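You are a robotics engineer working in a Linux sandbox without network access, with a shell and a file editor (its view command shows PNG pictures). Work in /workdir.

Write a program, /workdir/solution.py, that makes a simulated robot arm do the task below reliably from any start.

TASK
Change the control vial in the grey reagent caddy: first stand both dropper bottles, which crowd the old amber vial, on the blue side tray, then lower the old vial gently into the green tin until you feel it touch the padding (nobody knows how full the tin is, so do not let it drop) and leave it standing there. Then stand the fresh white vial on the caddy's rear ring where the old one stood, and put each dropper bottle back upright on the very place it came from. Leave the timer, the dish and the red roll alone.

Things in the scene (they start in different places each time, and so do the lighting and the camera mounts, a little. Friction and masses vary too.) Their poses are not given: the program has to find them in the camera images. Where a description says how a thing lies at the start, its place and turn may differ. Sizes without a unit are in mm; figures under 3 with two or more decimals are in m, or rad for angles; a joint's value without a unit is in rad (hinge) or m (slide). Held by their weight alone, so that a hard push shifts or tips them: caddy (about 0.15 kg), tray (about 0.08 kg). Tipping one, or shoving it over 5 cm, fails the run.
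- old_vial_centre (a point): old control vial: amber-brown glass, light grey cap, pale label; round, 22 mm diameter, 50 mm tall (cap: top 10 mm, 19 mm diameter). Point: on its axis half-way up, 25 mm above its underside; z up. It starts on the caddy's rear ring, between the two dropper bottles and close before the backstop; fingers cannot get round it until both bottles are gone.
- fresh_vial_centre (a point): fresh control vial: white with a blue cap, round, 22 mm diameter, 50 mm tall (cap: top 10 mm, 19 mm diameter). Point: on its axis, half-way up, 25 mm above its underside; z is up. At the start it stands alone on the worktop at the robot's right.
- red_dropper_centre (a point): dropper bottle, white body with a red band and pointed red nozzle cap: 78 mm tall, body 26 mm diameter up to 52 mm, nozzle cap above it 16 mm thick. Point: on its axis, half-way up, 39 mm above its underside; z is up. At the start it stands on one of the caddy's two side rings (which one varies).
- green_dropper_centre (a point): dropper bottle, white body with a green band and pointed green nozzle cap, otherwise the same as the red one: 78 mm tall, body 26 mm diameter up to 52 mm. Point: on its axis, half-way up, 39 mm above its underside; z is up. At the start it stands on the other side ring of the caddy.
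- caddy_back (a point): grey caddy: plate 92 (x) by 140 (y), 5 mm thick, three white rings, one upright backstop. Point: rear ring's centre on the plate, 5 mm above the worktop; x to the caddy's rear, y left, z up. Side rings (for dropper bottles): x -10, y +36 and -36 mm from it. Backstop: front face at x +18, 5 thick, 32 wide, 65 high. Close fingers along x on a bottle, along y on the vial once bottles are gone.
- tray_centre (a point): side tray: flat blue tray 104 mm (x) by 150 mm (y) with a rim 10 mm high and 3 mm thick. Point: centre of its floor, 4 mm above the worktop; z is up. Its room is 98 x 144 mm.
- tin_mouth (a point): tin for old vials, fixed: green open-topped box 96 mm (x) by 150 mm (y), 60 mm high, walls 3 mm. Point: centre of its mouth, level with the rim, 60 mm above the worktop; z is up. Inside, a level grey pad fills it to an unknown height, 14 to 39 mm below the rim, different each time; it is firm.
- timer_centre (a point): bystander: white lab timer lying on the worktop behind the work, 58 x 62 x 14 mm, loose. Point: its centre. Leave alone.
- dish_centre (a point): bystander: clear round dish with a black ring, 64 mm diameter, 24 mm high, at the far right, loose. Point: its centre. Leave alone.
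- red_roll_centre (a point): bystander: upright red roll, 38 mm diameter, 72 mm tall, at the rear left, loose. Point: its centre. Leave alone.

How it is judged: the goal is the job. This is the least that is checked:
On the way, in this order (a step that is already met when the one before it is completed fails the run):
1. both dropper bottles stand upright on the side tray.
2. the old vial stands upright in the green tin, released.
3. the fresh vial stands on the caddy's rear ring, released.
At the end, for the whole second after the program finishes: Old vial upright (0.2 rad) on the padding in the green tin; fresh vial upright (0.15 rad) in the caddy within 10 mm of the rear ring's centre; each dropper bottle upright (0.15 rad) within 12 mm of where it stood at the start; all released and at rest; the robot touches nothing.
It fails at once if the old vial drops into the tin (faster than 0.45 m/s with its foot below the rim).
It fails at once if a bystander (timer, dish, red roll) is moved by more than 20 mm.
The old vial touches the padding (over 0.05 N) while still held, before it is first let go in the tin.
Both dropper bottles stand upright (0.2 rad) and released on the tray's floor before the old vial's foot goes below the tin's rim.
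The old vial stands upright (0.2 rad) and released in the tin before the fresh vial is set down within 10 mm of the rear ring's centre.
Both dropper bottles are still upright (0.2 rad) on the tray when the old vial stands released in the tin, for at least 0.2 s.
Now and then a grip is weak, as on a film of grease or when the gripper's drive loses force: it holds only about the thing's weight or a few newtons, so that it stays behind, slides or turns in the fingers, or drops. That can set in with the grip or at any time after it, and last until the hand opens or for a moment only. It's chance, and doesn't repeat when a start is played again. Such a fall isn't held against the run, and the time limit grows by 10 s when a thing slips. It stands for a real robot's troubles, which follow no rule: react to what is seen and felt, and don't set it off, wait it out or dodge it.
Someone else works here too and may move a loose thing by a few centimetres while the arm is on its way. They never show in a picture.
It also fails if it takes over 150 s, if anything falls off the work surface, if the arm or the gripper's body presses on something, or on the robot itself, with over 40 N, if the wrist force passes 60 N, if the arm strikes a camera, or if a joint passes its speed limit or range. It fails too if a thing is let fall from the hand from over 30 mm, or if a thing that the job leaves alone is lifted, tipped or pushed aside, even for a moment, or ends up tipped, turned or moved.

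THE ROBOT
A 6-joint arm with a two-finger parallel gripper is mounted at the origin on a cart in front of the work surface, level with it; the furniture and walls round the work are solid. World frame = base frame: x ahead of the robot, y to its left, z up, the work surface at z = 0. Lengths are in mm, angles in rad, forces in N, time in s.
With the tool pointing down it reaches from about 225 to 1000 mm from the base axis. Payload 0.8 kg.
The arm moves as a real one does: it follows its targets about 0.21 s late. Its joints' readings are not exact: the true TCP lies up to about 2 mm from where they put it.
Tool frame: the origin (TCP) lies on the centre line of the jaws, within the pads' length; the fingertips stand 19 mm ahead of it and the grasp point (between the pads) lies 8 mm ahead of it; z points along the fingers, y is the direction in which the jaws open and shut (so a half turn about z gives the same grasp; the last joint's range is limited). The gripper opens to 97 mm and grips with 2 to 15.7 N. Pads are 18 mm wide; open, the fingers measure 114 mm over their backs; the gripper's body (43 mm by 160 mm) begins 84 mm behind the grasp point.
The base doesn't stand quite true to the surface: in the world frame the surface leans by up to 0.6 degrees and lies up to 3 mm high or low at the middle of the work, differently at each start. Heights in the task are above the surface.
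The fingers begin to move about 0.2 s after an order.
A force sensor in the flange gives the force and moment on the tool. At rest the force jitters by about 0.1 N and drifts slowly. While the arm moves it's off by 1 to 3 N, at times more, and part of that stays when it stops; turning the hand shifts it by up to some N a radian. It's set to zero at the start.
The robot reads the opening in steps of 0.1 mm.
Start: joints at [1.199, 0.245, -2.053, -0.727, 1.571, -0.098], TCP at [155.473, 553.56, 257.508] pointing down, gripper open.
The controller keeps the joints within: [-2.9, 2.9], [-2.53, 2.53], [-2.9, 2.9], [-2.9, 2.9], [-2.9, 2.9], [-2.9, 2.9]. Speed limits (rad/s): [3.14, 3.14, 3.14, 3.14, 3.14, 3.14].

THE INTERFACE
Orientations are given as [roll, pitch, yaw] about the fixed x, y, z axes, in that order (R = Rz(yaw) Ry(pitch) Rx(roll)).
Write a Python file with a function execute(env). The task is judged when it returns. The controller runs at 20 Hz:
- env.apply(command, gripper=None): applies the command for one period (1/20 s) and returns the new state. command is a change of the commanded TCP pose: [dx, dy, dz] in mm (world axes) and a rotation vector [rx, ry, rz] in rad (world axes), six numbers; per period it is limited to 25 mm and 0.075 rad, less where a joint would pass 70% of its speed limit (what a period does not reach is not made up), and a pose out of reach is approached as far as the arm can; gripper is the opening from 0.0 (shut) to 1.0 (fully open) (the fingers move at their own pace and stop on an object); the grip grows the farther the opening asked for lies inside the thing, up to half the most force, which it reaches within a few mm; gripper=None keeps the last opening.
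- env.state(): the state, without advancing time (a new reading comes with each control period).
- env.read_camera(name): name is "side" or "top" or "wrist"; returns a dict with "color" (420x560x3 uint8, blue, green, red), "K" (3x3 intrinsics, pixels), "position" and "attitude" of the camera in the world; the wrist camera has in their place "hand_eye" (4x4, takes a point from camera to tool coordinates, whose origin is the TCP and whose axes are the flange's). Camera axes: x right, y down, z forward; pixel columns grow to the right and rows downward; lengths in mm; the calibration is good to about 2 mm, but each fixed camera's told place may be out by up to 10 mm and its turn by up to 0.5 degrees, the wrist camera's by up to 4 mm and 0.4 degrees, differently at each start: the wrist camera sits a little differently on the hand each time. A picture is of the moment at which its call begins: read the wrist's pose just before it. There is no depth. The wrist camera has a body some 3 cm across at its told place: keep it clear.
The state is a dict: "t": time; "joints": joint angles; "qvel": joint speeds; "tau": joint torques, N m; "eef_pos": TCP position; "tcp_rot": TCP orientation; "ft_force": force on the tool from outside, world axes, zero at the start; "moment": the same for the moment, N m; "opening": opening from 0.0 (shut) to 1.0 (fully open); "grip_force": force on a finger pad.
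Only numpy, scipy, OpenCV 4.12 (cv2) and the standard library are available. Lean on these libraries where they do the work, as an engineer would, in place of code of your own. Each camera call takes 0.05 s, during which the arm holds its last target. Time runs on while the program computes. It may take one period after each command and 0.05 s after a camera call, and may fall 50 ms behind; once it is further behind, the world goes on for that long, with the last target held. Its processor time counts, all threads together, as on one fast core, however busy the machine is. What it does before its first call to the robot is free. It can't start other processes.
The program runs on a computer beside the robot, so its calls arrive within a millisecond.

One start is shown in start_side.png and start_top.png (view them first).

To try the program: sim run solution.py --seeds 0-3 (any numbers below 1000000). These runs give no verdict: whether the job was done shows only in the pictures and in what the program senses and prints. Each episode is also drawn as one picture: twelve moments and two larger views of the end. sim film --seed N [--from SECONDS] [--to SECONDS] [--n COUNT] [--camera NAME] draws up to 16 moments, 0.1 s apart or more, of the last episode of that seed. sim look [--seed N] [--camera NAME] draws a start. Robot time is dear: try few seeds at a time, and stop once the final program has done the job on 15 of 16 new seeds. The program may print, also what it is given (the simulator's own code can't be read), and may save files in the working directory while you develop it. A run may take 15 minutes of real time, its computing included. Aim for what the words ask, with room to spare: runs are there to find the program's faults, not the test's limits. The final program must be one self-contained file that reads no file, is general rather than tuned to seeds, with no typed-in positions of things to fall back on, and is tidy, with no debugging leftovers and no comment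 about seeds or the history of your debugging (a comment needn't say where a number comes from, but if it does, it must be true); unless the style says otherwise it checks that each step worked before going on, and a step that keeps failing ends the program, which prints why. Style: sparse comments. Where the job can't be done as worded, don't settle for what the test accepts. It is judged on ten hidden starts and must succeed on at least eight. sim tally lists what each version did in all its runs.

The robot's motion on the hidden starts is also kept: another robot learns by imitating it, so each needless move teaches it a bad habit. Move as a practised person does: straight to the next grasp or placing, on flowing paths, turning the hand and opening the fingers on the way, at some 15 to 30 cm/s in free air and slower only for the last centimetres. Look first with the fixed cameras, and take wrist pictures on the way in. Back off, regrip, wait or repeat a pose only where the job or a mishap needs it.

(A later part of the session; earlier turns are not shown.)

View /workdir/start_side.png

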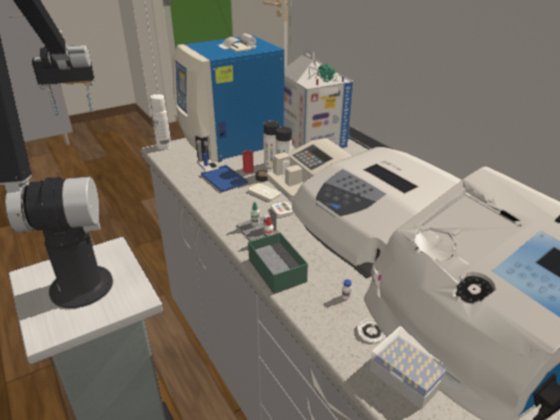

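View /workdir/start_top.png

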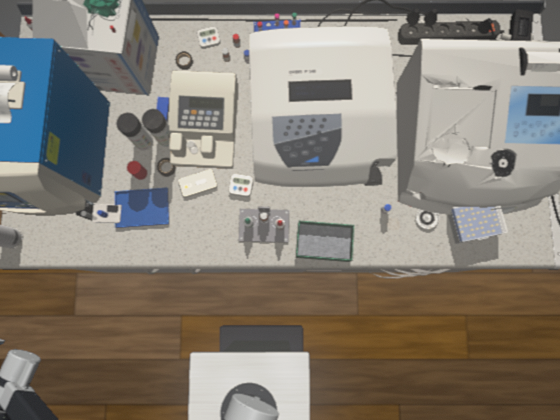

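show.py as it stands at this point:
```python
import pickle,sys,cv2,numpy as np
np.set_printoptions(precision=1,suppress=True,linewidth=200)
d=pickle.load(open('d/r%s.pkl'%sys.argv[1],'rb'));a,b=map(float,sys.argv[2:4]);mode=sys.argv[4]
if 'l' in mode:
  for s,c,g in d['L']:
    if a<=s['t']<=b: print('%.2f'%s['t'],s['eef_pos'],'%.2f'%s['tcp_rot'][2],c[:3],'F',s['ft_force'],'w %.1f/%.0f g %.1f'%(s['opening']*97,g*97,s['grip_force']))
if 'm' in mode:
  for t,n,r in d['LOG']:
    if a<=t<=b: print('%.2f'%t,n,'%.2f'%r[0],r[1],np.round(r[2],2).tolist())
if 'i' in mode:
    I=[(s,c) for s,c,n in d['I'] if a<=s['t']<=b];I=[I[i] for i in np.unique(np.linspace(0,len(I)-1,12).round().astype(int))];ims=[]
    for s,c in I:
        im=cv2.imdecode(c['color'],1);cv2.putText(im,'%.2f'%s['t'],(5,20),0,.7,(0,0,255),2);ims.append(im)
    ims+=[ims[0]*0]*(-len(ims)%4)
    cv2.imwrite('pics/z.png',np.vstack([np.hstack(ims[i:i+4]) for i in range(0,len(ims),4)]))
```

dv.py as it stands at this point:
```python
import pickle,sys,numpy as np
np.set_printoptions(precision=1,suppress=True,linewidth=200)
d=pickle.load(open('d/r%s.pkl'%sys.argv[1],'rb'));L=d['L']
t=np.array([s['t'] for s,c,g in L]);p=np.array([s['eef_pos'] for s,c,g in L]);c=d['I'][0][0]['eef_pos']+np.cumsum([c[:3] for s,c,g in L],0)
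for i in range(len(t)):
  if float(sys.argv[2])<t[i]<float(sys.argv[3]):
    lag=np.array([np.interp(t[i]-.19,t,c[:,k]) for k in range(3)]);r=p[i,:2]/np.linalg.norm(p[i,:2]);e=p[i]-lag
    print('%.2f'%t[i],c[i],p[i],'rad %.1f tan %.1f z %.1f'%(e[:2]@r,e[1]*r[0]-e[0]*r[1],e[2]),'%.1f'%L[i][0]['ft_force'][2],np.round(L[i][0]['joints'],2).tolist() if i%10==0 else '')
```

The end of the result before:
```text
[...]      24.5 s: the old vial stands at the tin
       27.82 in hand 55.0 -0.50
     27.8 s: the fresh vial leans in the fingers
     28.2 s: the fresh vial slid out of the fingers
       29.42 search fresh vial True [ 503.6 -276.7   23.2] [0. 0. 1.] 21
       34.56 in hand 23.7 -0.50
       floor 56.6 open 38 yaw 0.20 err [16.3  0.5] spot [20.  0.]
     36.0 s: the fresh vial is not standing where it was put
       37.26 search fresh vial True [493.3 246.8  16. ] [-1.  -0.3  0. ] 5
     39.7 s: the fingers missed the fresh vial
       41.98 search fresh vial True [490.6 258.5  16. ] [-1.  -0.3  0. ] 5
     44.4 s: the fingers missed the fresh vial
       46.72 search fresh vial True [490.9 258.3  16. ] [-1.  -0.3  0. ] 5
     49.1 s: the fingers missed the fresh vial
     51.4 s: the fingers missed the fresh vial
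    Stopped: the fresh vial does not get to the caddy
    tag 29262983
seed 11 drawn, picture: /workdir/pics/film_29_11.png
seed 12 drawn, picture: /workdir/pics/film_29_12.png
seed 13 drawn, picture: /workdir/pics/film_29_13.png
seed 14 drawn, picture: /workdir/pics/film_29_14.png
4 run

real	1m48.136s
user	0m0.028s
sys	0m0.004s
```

```bash
cd /workdir; python3 show.py 29232390 6 14.5 i; cp pics/z.png pics/z1.png; python3 show.py 29262983 27.5 42 i; python3 show.py 29232390 7 10 m;python3 show.py 29262983 29 30 m; python3 show.py 29262983 38.5 40 l; ls -t d | head -5
```

View /workdir/pics/film_29_11.png

View /workdir/pics/z1.png

View /workdir/pics/z.png

```text
7.76 red bottle 0.43 [502.1 118.8  64.1] [0.0, 0.0, 1.0]
7.76 red bottle 0.37 [500.2 125.3  85.2] [0.0, 0.0, 1.0]
7.76 red bottle 0.36 [499.7 127.8  89.2] [0.0, 0.0, 1.0]
7.76 red bottle 0.35 [499.7 129.4  93.2] [0.0, 0.0, 1.0]
7.76 red bottle 0.34 [499.7 131.   97.2] [0.0, 0.0, 1.0]
7.76 red bottle 0.34 [500.  132.7 101.2] [0.0, 0.0, 1.0]
7.76 red bottle 0.32 [501.  134.7 105.2] [0.0, 0.0, 1.0]
7.76 red bottle 0.33 [500.3 136.5 109.2] [0.0, 0.0, 1.0]
7.76 red bottle 0.49 [506.6 101.4  13.1] [0.0, 1.0, 0.0]
7.76 red bottle 0.54 [504.4 112.5  34.3] [0.0, 1.0, 0.0]
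7.76 red bottle 0.54 [504.2 114.4  38.3] [0.0, 1.0, 0.0]
7.76 red bottle 0.54 [504.  116.3  42.3] [0.0, 1.0, 0.0]
7.76 red bottle 0.53 [503.9 118.1  46.3] [0.0, 1.0, 0.0]
7.76 red bottle 0.52 [503.5 119.9  50.3] [0.0, 1.0, 0.0]
7.76 red bottle 0.51 [503.3 121.6  54.3] [0.0, 1.0, 0.0]
7.76 red bottle 0.51 [503.  123.2  58.2] [0.0, 1.0, 0.0]
8.20 tin 0.43 [476.6  48.1] 0.17
8.20 red bottle 0.54 [504.5 112.6  34.3] [0.0, 1.0, 0.0]
8.45 tin 0.55 [476.9  47.4] 0.16
8.45 red bottle 0.53 [502.5 110.   34.3] [0.07, 1.0, 0.0]
8.70 tin 0.56 [476.8  47.3] 0.17
8.70 red bottle 0.54 [499.3 101.6  34.3] [0.07, 1.0, 0.0]
8.95 tin 0.55 [476.7  47.3] 0.14
8.95 red bottle 0.49 [495.5  90.1  34.3] [0.07, 1.0, 0.0]
9.20 tin 0.55 [477.   47.4] 0.14
9.20 red bottle 0.46 [494.5  87.   34.3] [0.07, 1.0, 0.0]
9.85 red bottle 0.38 [487.9  77.   34.3] [0.14, 0.99, 0.0]
29.42 fresh vial 0.59 [ 498.5 -281.8   46.9] [0.0, 0.0, 1.0]
29.42 fresh vial 0.67 [ 503.6 -276.7   68.2] [0.0, 0.0, 1.0]
29.42 fresh vial 0.66 [ 504.  -275.5   72.2] [0.0, 0.0, 1.0]
29.42 fresh vial 0.65 [ 504.4 -274.4   76.2] [0.0, 0.0, 1.0]
29.42 fresh vial 0.64 [ 505.  -273.3   80.2] [0.0, 0.0, 1.0]
29.42 fresh vial 0.62 [ 505.5 -272.2   84.2] [0.0, 0.0, 1.0]
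29.42 fresh vial 0.60 [ 506.2 -271.1   88.2] [0.0, 0.0, 1.0]
29.42 fresh vial 0.58 [ 506.9 -270.1   92.2] [0.0, 0.0, 1.0]
29.42 fresh vial 0.46 [ 491.2 -296.4   12.9] [1.0, 0.0, 0.0]
29.42 fresh vial 0.47 [ 497.3 -288.5   34.2] [1.0, 0.06, 0.0]
29.42 fresh vial 0.47 [ 498.6 -287.2   38.2] [1.0, 0.06, 0.0]
29.42 fresh vial 0.48 [ 499.9 -284.9   42.2] [0.99, 0.12, 0.0]
29.42 fresh vial 0.48 [ 501.1 -283.7   46.2] [0.99, 0.12, 0.0]
29.42 fresh vial 0.47 [ 502.2 -282.4   50.2] [0.99, 0.12, 0.0]
29.42 fresh vial 0.47 [ 503.1 -281.1   54.2] [0.99, 0.12, 0.0]
29.42 fresh vial 0.46 [ 503.9 -279.9   58.2] [0.99, 0.12, 0.0]
29.42 red bottle 0.80 [472.1 -53.9  69.2] [0.0, 0.0, 1.0]
29.42 green bottle 0.77 [ 456.7 -107.8   69.4] [0.0, 0.0, 1.0]
29.42 old vial 0.63 [ 479.4 -276.7   74.6] [0.0, 0.0, 1.0]
29.81 tin 0.36 [ 480.2 -277.4] 0.11
29.81 old vial 0.60 [ 479.4 -276.6   74.6] [0.0, 0.0, 1.0]
29.81 fresh vial 0.67 [ 503.4 -276.7   68.2] [0.0, 0.0, 1.0]
38.53 [463.8 241.6  92.6] 0.24 [-0.1 -0.  -6.5] F [0.5 1.7 0.3] w 38.0/38 g 0.0
38.58 [463.3 241.4  90. ] 0.24 [-0.  -0.  -7.2] F [0.7 2.2 0.5] w 38.0/38 g 0.0
38.63 [462.4 240.9  86.1] 0.24 [ 0.   0.  -7.1] F [0.4 1.7 0.8] w 38.0/38 g 0.0
38.68 [461.1 240.4  80.9] 0.24 [ 0.   0.  -6.3] F [0.8 0.8 0.8] w 38.0/38 g 0.0
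38.73 [460.5 240.1  75.1] 0.24 [ 0.  0. -5.] F [1.3 0.8 0. ] w 38.0/38 g 0.0
38.78 [460.3 240.1  69. ] 0.24 [ 0.   0.  -3.4] F [-0.   1.  -0.9] w 38.0/38 g 0.0
38.83 [460.3 240.   63.1] 0.24 [ 0.   0.  -1.9] F [0.1 1.2 0.2] w 38.0/38 g 0.0
38.88 [460.2 240.   57.7] 0.24 [ 0.   0.  -0.7] F [0.9 1.9 0.2] w 38.0/38 g 0.0
38.93 [460.3 240.   53.1] 0.24 [ 0.   0.  -0.1] F [-0.   1.3 -0.1] w 38.0/38 g 0.0
38.98 [460.6 240.   49.3] 0.24 [0.  0.  0.2] F [ 0.1  0.2 -0.9] w 38.0/0 g 0.0
39.03 [460.9 240.1  46.5] 0.24 [0.  0.  0.8] F [ 0.3 -0.5 -1.5] w 38.0/0 g 0.0
39.08 [461.2 240.2  44.6] 0.24 [0.  0.  0.8] F [ 0.6  0.3 -0.9] w 38.0/0 g 0.0
39.13 [461.5 240.3  43.5] 0.24 [0.  0.  0.2] F [ 0.3  0.6 -0. ] w 38.0/0 g 0.0
39.18 [461.6 240.3  43.1] 0.24 [0. 0. 0.] F [0.2 0.9 0.1] w 34.8/0 g 0.0
39.23 [461.8 240.4  43.1] 0.24 [ 0.  0. -0.] F [0.5 1.  0.4] w 28.9/0 g 0.0
39.28 [462.  240.4  43.1] 0.24 [0. 0. 0.] F [0.7 1.  0.3] w 21.9/0 g 0.0
39.33 [462.1 240.4  43.1] 0.24 [0. 0. 0.] F [0.5 0.6 1. ] w 14.7/0 g 0.3
39.38 [462.2 240.4  43.2] 0.24 [0. 0. 0.] F [-0.5  0.6  3.5] w 7.3/0 g 4.2
39.43 [462.5 240.5  43.9] 0.24 [0. 0. 0.] F [-0.5  0.7  5.7] w 2.7/0 g 4.0
39.48 [462.6 240.6  44. ] 0.24 [0. 0. 0.] F [-0.7  0.8  6.8] w 1.0/0 g 4.0
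39.53 [462.7 240.6  44. ] 0.24 [0. 0. 0.] F [-0.7  0.7  6.8] w 0.5/0 g 3.8
39.58 [462.7 240.6  44. ] 0.24 [0. 0. 0.] F [-0.5  0.4  6.7] w 0.5/0 g 3.9
39.63 [462.7 240.6  44. ] 0.24 [0. 0. 0.] F [-0.4  0.4  6.8] w 0.5/0 g 3.9
39.68 [462.7 240.6  44. ] 0.24 [0. 0. 0.] F [-0.4  0.7  6.8] w 0.5/0 g 3.9
39.73 [462.7 240.6  44. ] 0.24 [0. 0. 0.] F [-0.6  0.5  6.6] w 0.5/38 g 3.9
39.78 [462.7 240.6  44. ] 0.24 [0. 0. 0.] F [-0.6  0.7  6.7] w 0.5/38 g 3.9
39.83 [462.7 240.6  44. ] 0.24 [0. 0. 0.] F [-0.5  0.6  6.9] w 0.5/38 g 3.9
39.88 [462.7 240.6  44. ] 0.24 [0. 0. 0.] F [-0.6  0.9  6.6] w 0.5/38 g 3.9
39.93 [462.7 240.6  43.9] 0.24 [0. 0. 0.] F [0.8 1.7 4.2] w 3.7/38 g 2.2
39.98 [462.6 240.6  43.8] 0.24 [0. 0. 0.] F [0.9 1.5 2.2] w 9.6/38 g 1.2
r29283168.pkl
r29262983.pkl
r29232390.pkl
r28941867.pkl
r28921860.pkl
```

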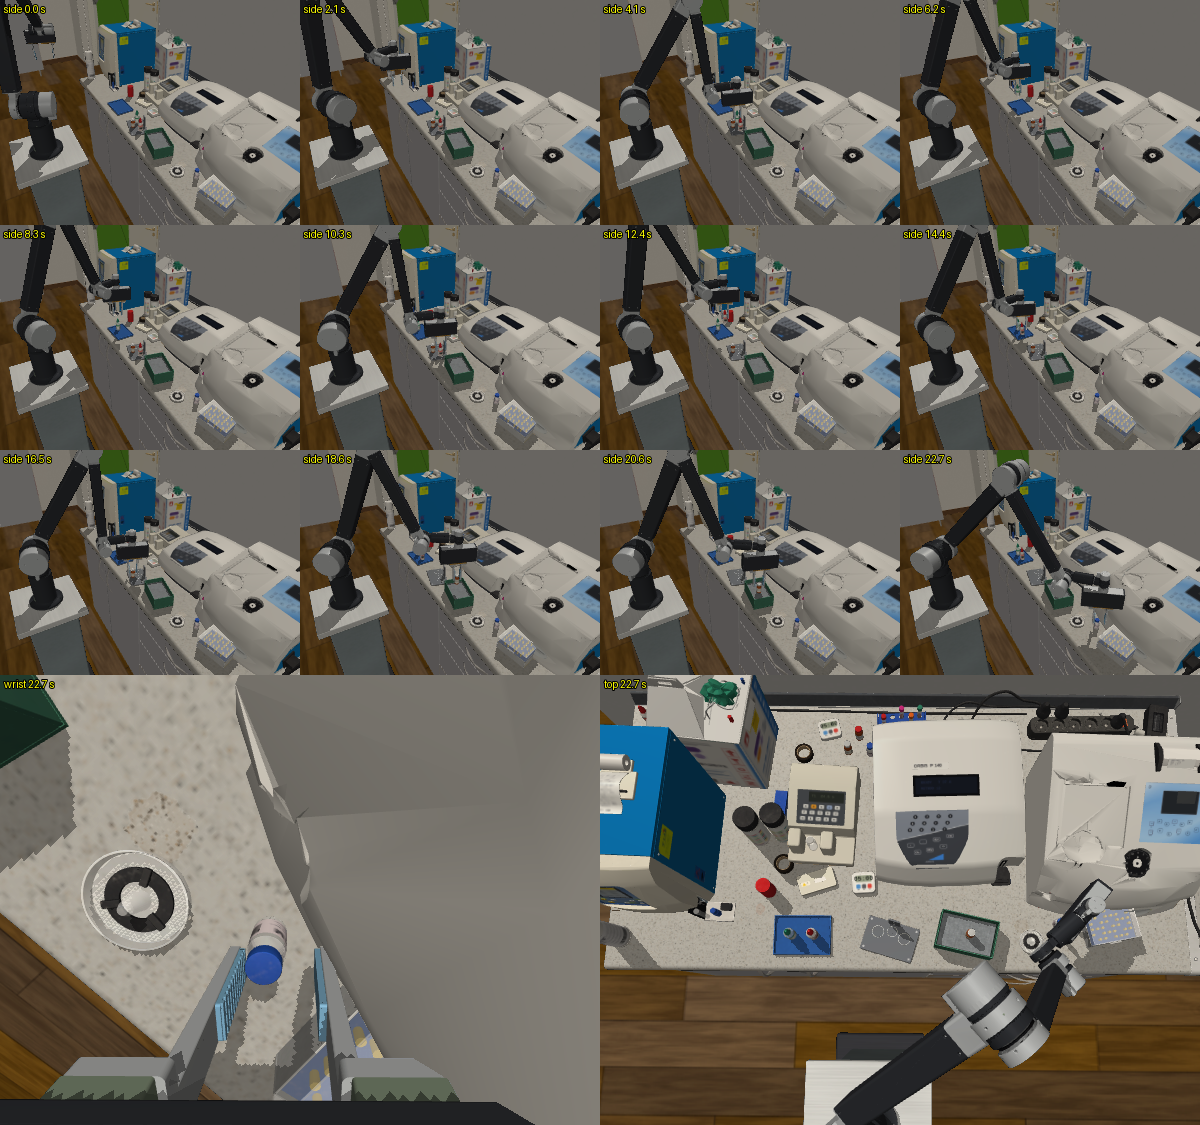

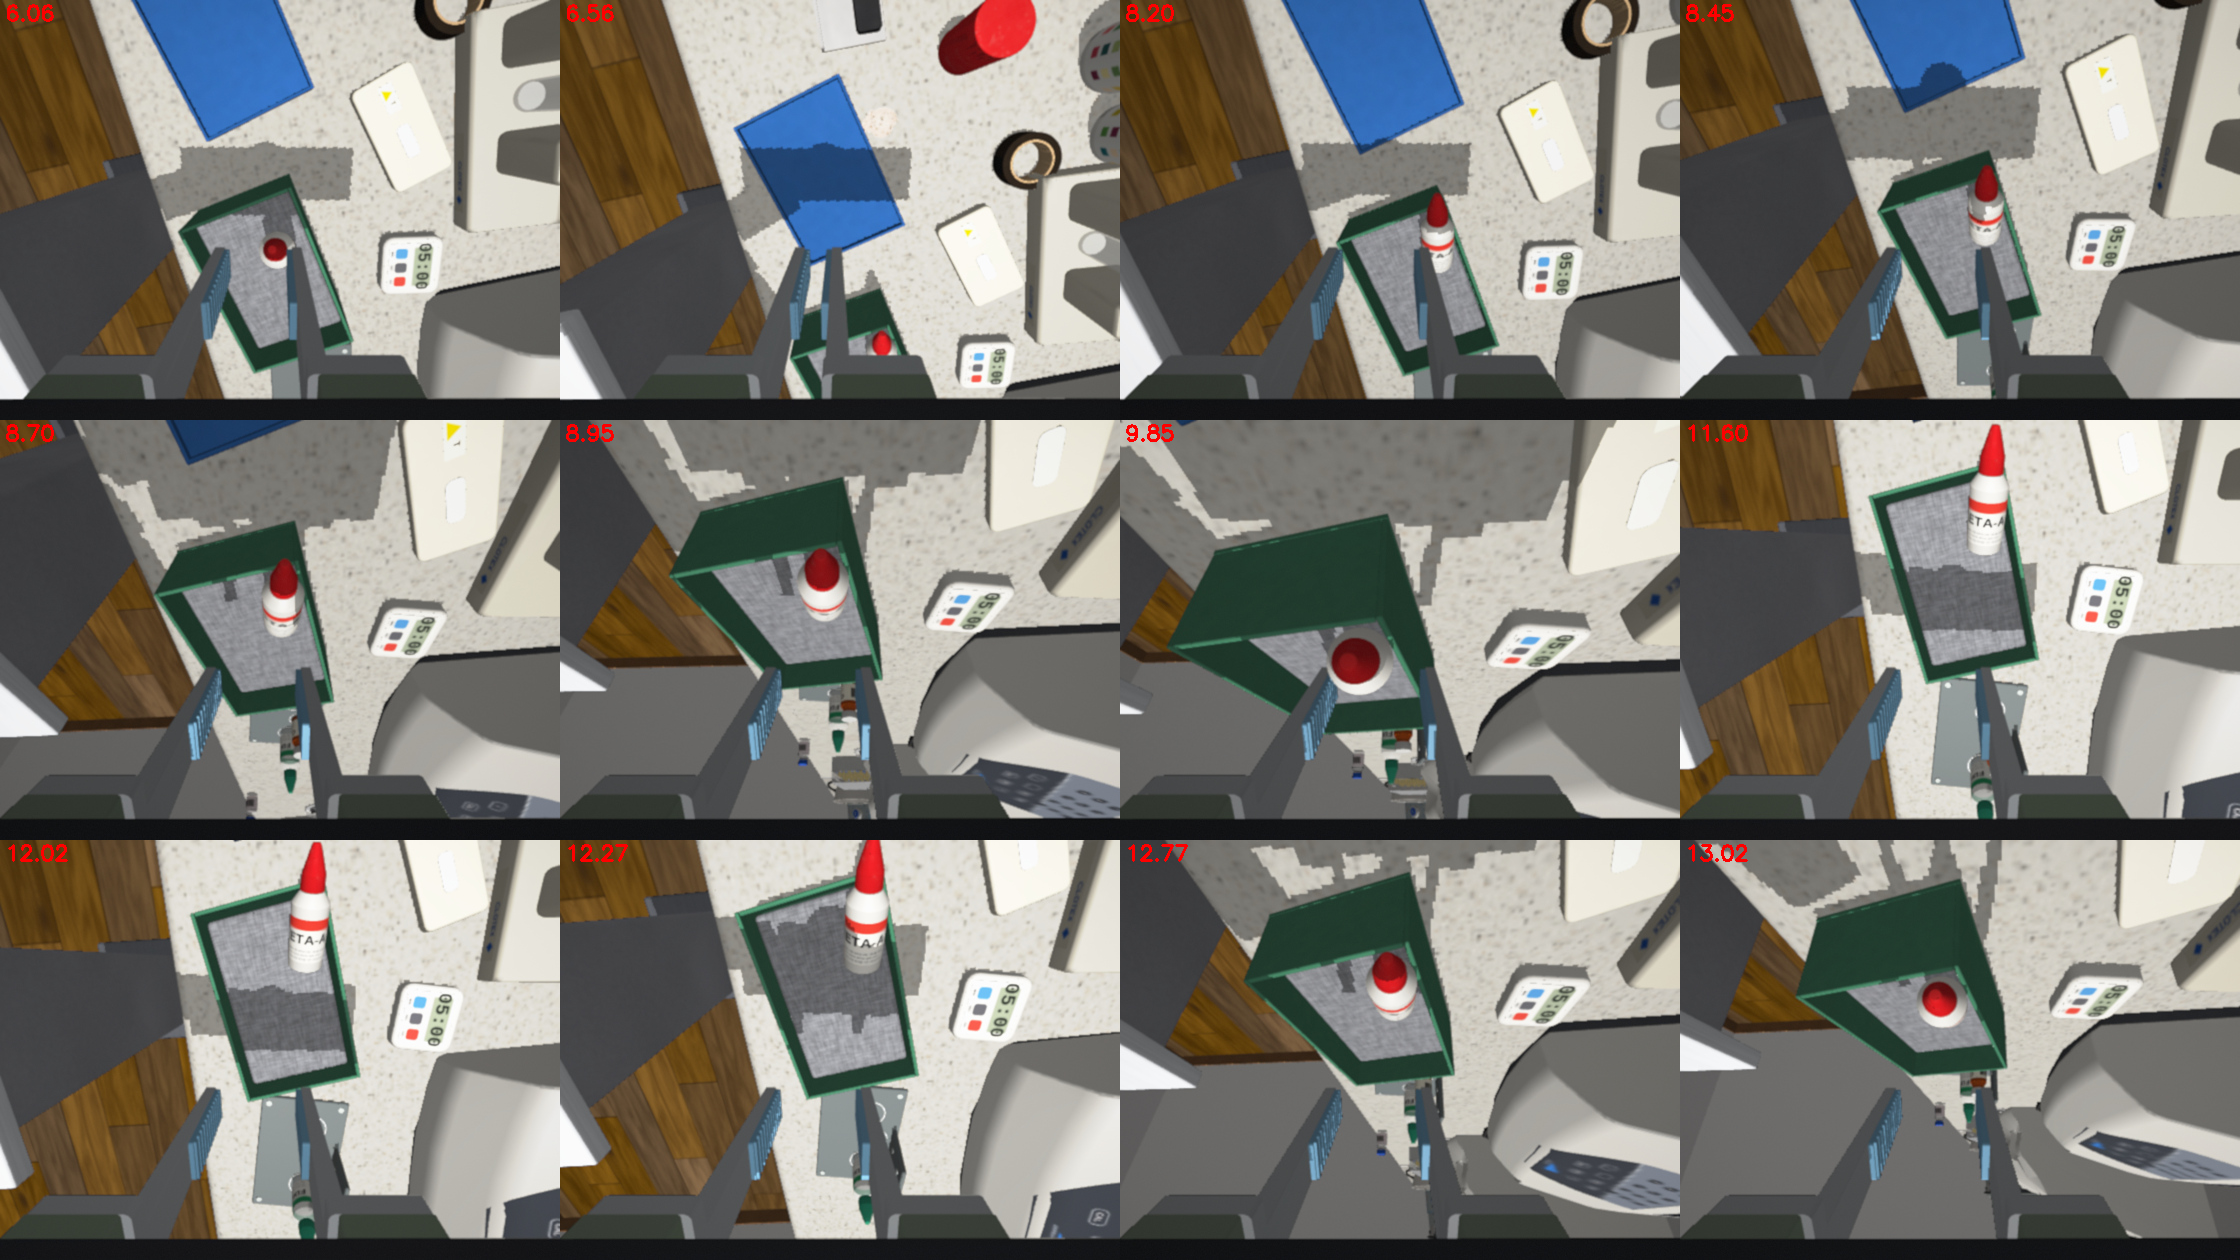

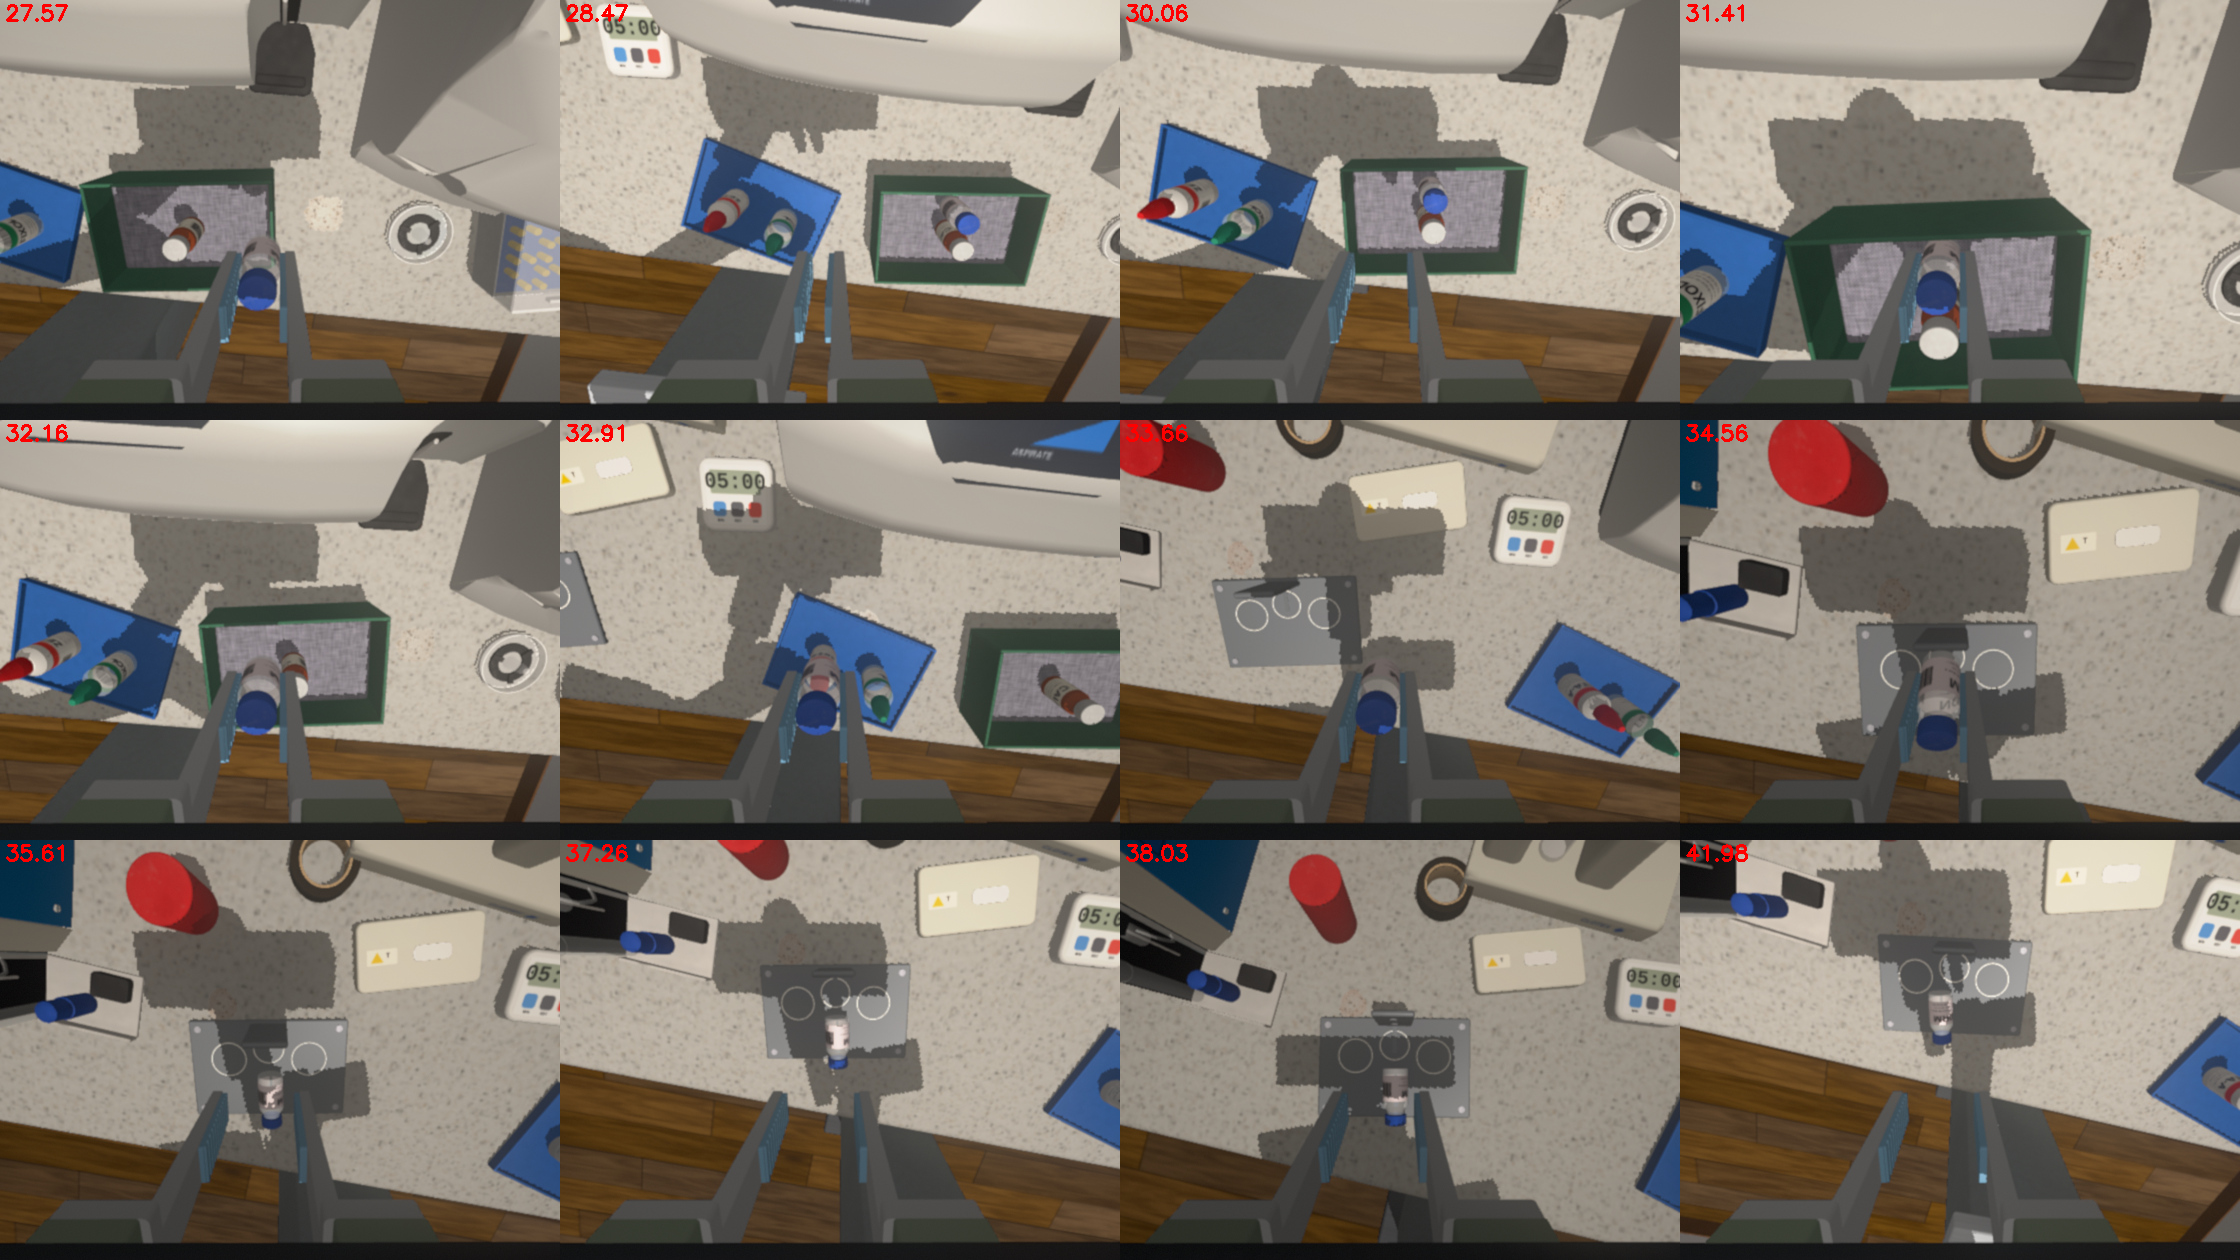

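```bash
cd /workdir; python3 dv.py 29262983 26 40 | awk 'NR%7==0'; python3 show.py 29262983 37.2 39 m; cat > tri.py <<'E'
import pickle,glob,cv2,numpy as np
from scipy.spatial.transform import Rotation as Ro
d=pickle.load(open(sorted(glob.glob('d/s*.pkl'))[0],'rb'))
def P(c):
    T=np.eye(4);T[:3,:3]=Ro.from_euler('xyz',c['attitude']).as_matrix();T[:3,3]=c['position'];return c['K']@np.linalg.inv(T)[:3]
for n,a,b in (('rotor',(853,528),(1886,284)),('crinkle',(785,438),(1795,268)),('magenta',(681,497),(1740,345)),('blue tri',(608,367),(1552,286)),('display',(710,322),(1563,161)),('lcd corner',(892,492),(1893,249)),('tipbox',(725,655),(1843,392))):
    X=cv2.triangulatePoints(P(d['side']),P(d['top']),np.array(a)/1.8,(np.array(b)-[1008,0])/1.8);print(n,(X[:3]/X[3]).ravel().round())
E
python3 tri.py
```

```text
26.32 [ 499.5 -390.2   37.7] [ 499.5 -389.6   38.4] rad -0.4 tan 0.5 z 0.7 0.1 
26.77 [ 502.2 -392.3   80.4] [ 500.4 -390.4   46.7] rad -2.5 tan 0.4 z -5.7 -1.2 
27.22 [ 502.2 -377.3  147.1] [ 502.1 -392.   124.1] rad 0.1 tan -0.3 z -4.8 -1.0 
27.67 [ 502.1 -264.1  149.2] [ 502.9 -318.2  149.6] rad 2.2 tan -2.0 z 0.4 1.3 
28.07 [ 502.2 -177.3  174.9] [ 503.  -215.2  153.2] rad 4.4 tan -7.9 z 2.0 -2.0 
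28.47 [ 503.4 -141.2  183.5] [ 499.8 -153.4  178.9] rad -2.3 tan -3.6 z -3.2 -0.2 
28.87 [ 475.8 -179.3  183.5] [ 499.5 -151.2  186.4] rad 2.8 tan -0.1 z 3.0 1.4 
29.22 [ 460.  -201.2  183.5] [ 467.6 -192.9  185.3] rad 2.9 tan 6.6 z 1.8 0.2 [-0.5, 0.27, -2.29, -0.98, 1.56, -0.64]
29.91 [ 490.  -254.6  145.7] [ 464.9 -211.5  178. ] rad -5.9 tan 3.3 z 5.7 0.4 
30.31 [ 501.9 -275.2  109.4] [ 497.3 -269.   133.9] rad -7.0 tan 3.5 z 4.9 0.1 
30.71 [ 501.6 -274.    58.5] [ 504.9 -276.    85.4] rad 3.8 tan -0.1 z 7.3 -0.2 
31.06 [ 501.6 -274.    58.2] [ 502.5 -274.4   59.5] rad 1.0 tan 0.1 z 3.3 0.2 
31.51 [ 504.6 -275.6   82.8] [ 500.4 -272.9   59.6] rad -3.5 tan 0.3 z -1.9 -0.5 
31.91 [ 504.6 -256.3  146.7] [ 501.4 -273.5  114.5] rad -3.5 tan -0.3 z -8.3 -1.5 
32.36 [ 504.5 -147.4  149.6] [ 505.8 -203.   149.6] rad 5.0 tan -9.2 z -0.0 0.7 
32.81 [504.3 -25.9 149.6] [506.  -82.2 150.3] rad 2.6 tan -6.1 z 0.6 -1.7 
33.26 [504.2  95.6 149.6] [504.5  40.  150.3] rad -0.1 tan -4.4 z 0.7 0.1 
33.66 [504.3 209.7 149.6] [502.5 146.3 152.8] rad -4.0 tan -8.0 z 3.2 0.7 [0.17, 0.37, -2.28, -1.08, 1.57, 0.0]
34.11 [504.6 248.6 125.1] [503.  239.4 147.8] rad -4.7 tan -6.2 z 2.9 -0.2 
34.51 [504.4 248.6  55.8] [509.3 250.3  93.4] rad 5.1 tan -0.6 z 7.3 11.3 
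34.91 [506.8 249.8 103. ] [505.  249.1  90.7] rad 0.8 tan 0.2 z -4.2 0.7 
35.31 [507.4 250.1 121.2] [506.9 250.3 118.1] rad -0.4 tan 0.5 z -2.5 -0.3 
35.76 [507.4 250.1 121.2] [507.4 250.5 121.7] rad 0.2 tan 0.4 z 0.4 -0.3 
36.16 [507.4 250.1 121.2] [507.5 250.5 122. ] rad 0.3 tan 0.4 z 0.7 -0.5 
36.56 [502.2 249.6 139.8] [507.1 250.4 124.9] rad -0.2 tan 0.4 z 1.8 -0.5 
36.91 [460.5 246.4 150.3] [483.2 249.3 150.5] rad 4.4 tan -0.6 z 0.7 0.4 
37.26 [460.  246.3 150.3] [461.4 246.9 150.9] rad 1.4 tan -0.2 z 0.7 0.2 
37.78 [461.1 242.2 113.1] [464.3 247.1 144.4] rad 4.5 tan 0.4 z 9.1 0.7 [0.39, 0.42, -2.35, -1.34, 1.55, 0.18]
38.23 [461.3 238.2  78.5] [465.7 243.5 105. ] rad 5.7 tan 2.1 z 19.9 -0.0 
38.63 [460.9 238.   45.2] [462.4 240.9  86.1] rad 2.5 tan 2.0 z 15.9 0.8 
38.98 [460.9 238.   28.1] [460.6 240.   49.3] rad 0.7 tan 2.0 z 19.1 -0.9 
39.33 [460.9 238.   29.9] [462.1 240.4  43.1] rad 2.2 tan 1.6 z 13.2 1.0 
39.68 [460.9 238.   29.9] [462.7 240.6  44. ] rad 2.8 tan 1.5 z 14.1 6.8 
37.26 fresh vial 0.45 [524.8 393.3  45.3] [0.0, 0.0, 1.0]
37.26 fresh vial 0.44 [524.  400.4  44.7] [0.0, 0.0, 1.0]
37.26 fresh vial 0.54 [446.5 233.9  11.3] [-0.95, -0.31, 0.0]
37.26 fresh vial 0.60 [449.7 235.5  16. ] [-0.97, -0.25, 0.0]
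37.53 caddy 0.91 [492.6 246.6] 0.21
37.53 fresh vial 0.58 [449.1 235.2  16.1] [-0.97, -0.25, 0.0]
37.78 caddy 0.93 [492.2 246.5] 0.21
37.78 fresh vial 0.60 [449.  235.4  16. ] [-0.97, -0.25, 0.0]
38.03 caddy 0.81 [491.8 246.5] 0.21
38.03 fresh vial 0.63 [448.3 235.1  16. ] [-0.97, -0.25, 0.0]
38.28 caddy 0.81 [491.2 246.4] 0.21
38.28 fresh vial 0.76 [448. 235.  16.] [-0.97, -0.25, 0.0]
rotor [ 618. -626.  192.]
crinkle [ 643. -497.  211.]
magenta [ 554. -439.  116.]
blue tri [ 649. -165.  119.]
display [ 825. -185.  157.]
lcd corner [ 661. -628.  223.]
tipbox [ 486. -608.   52.]
```

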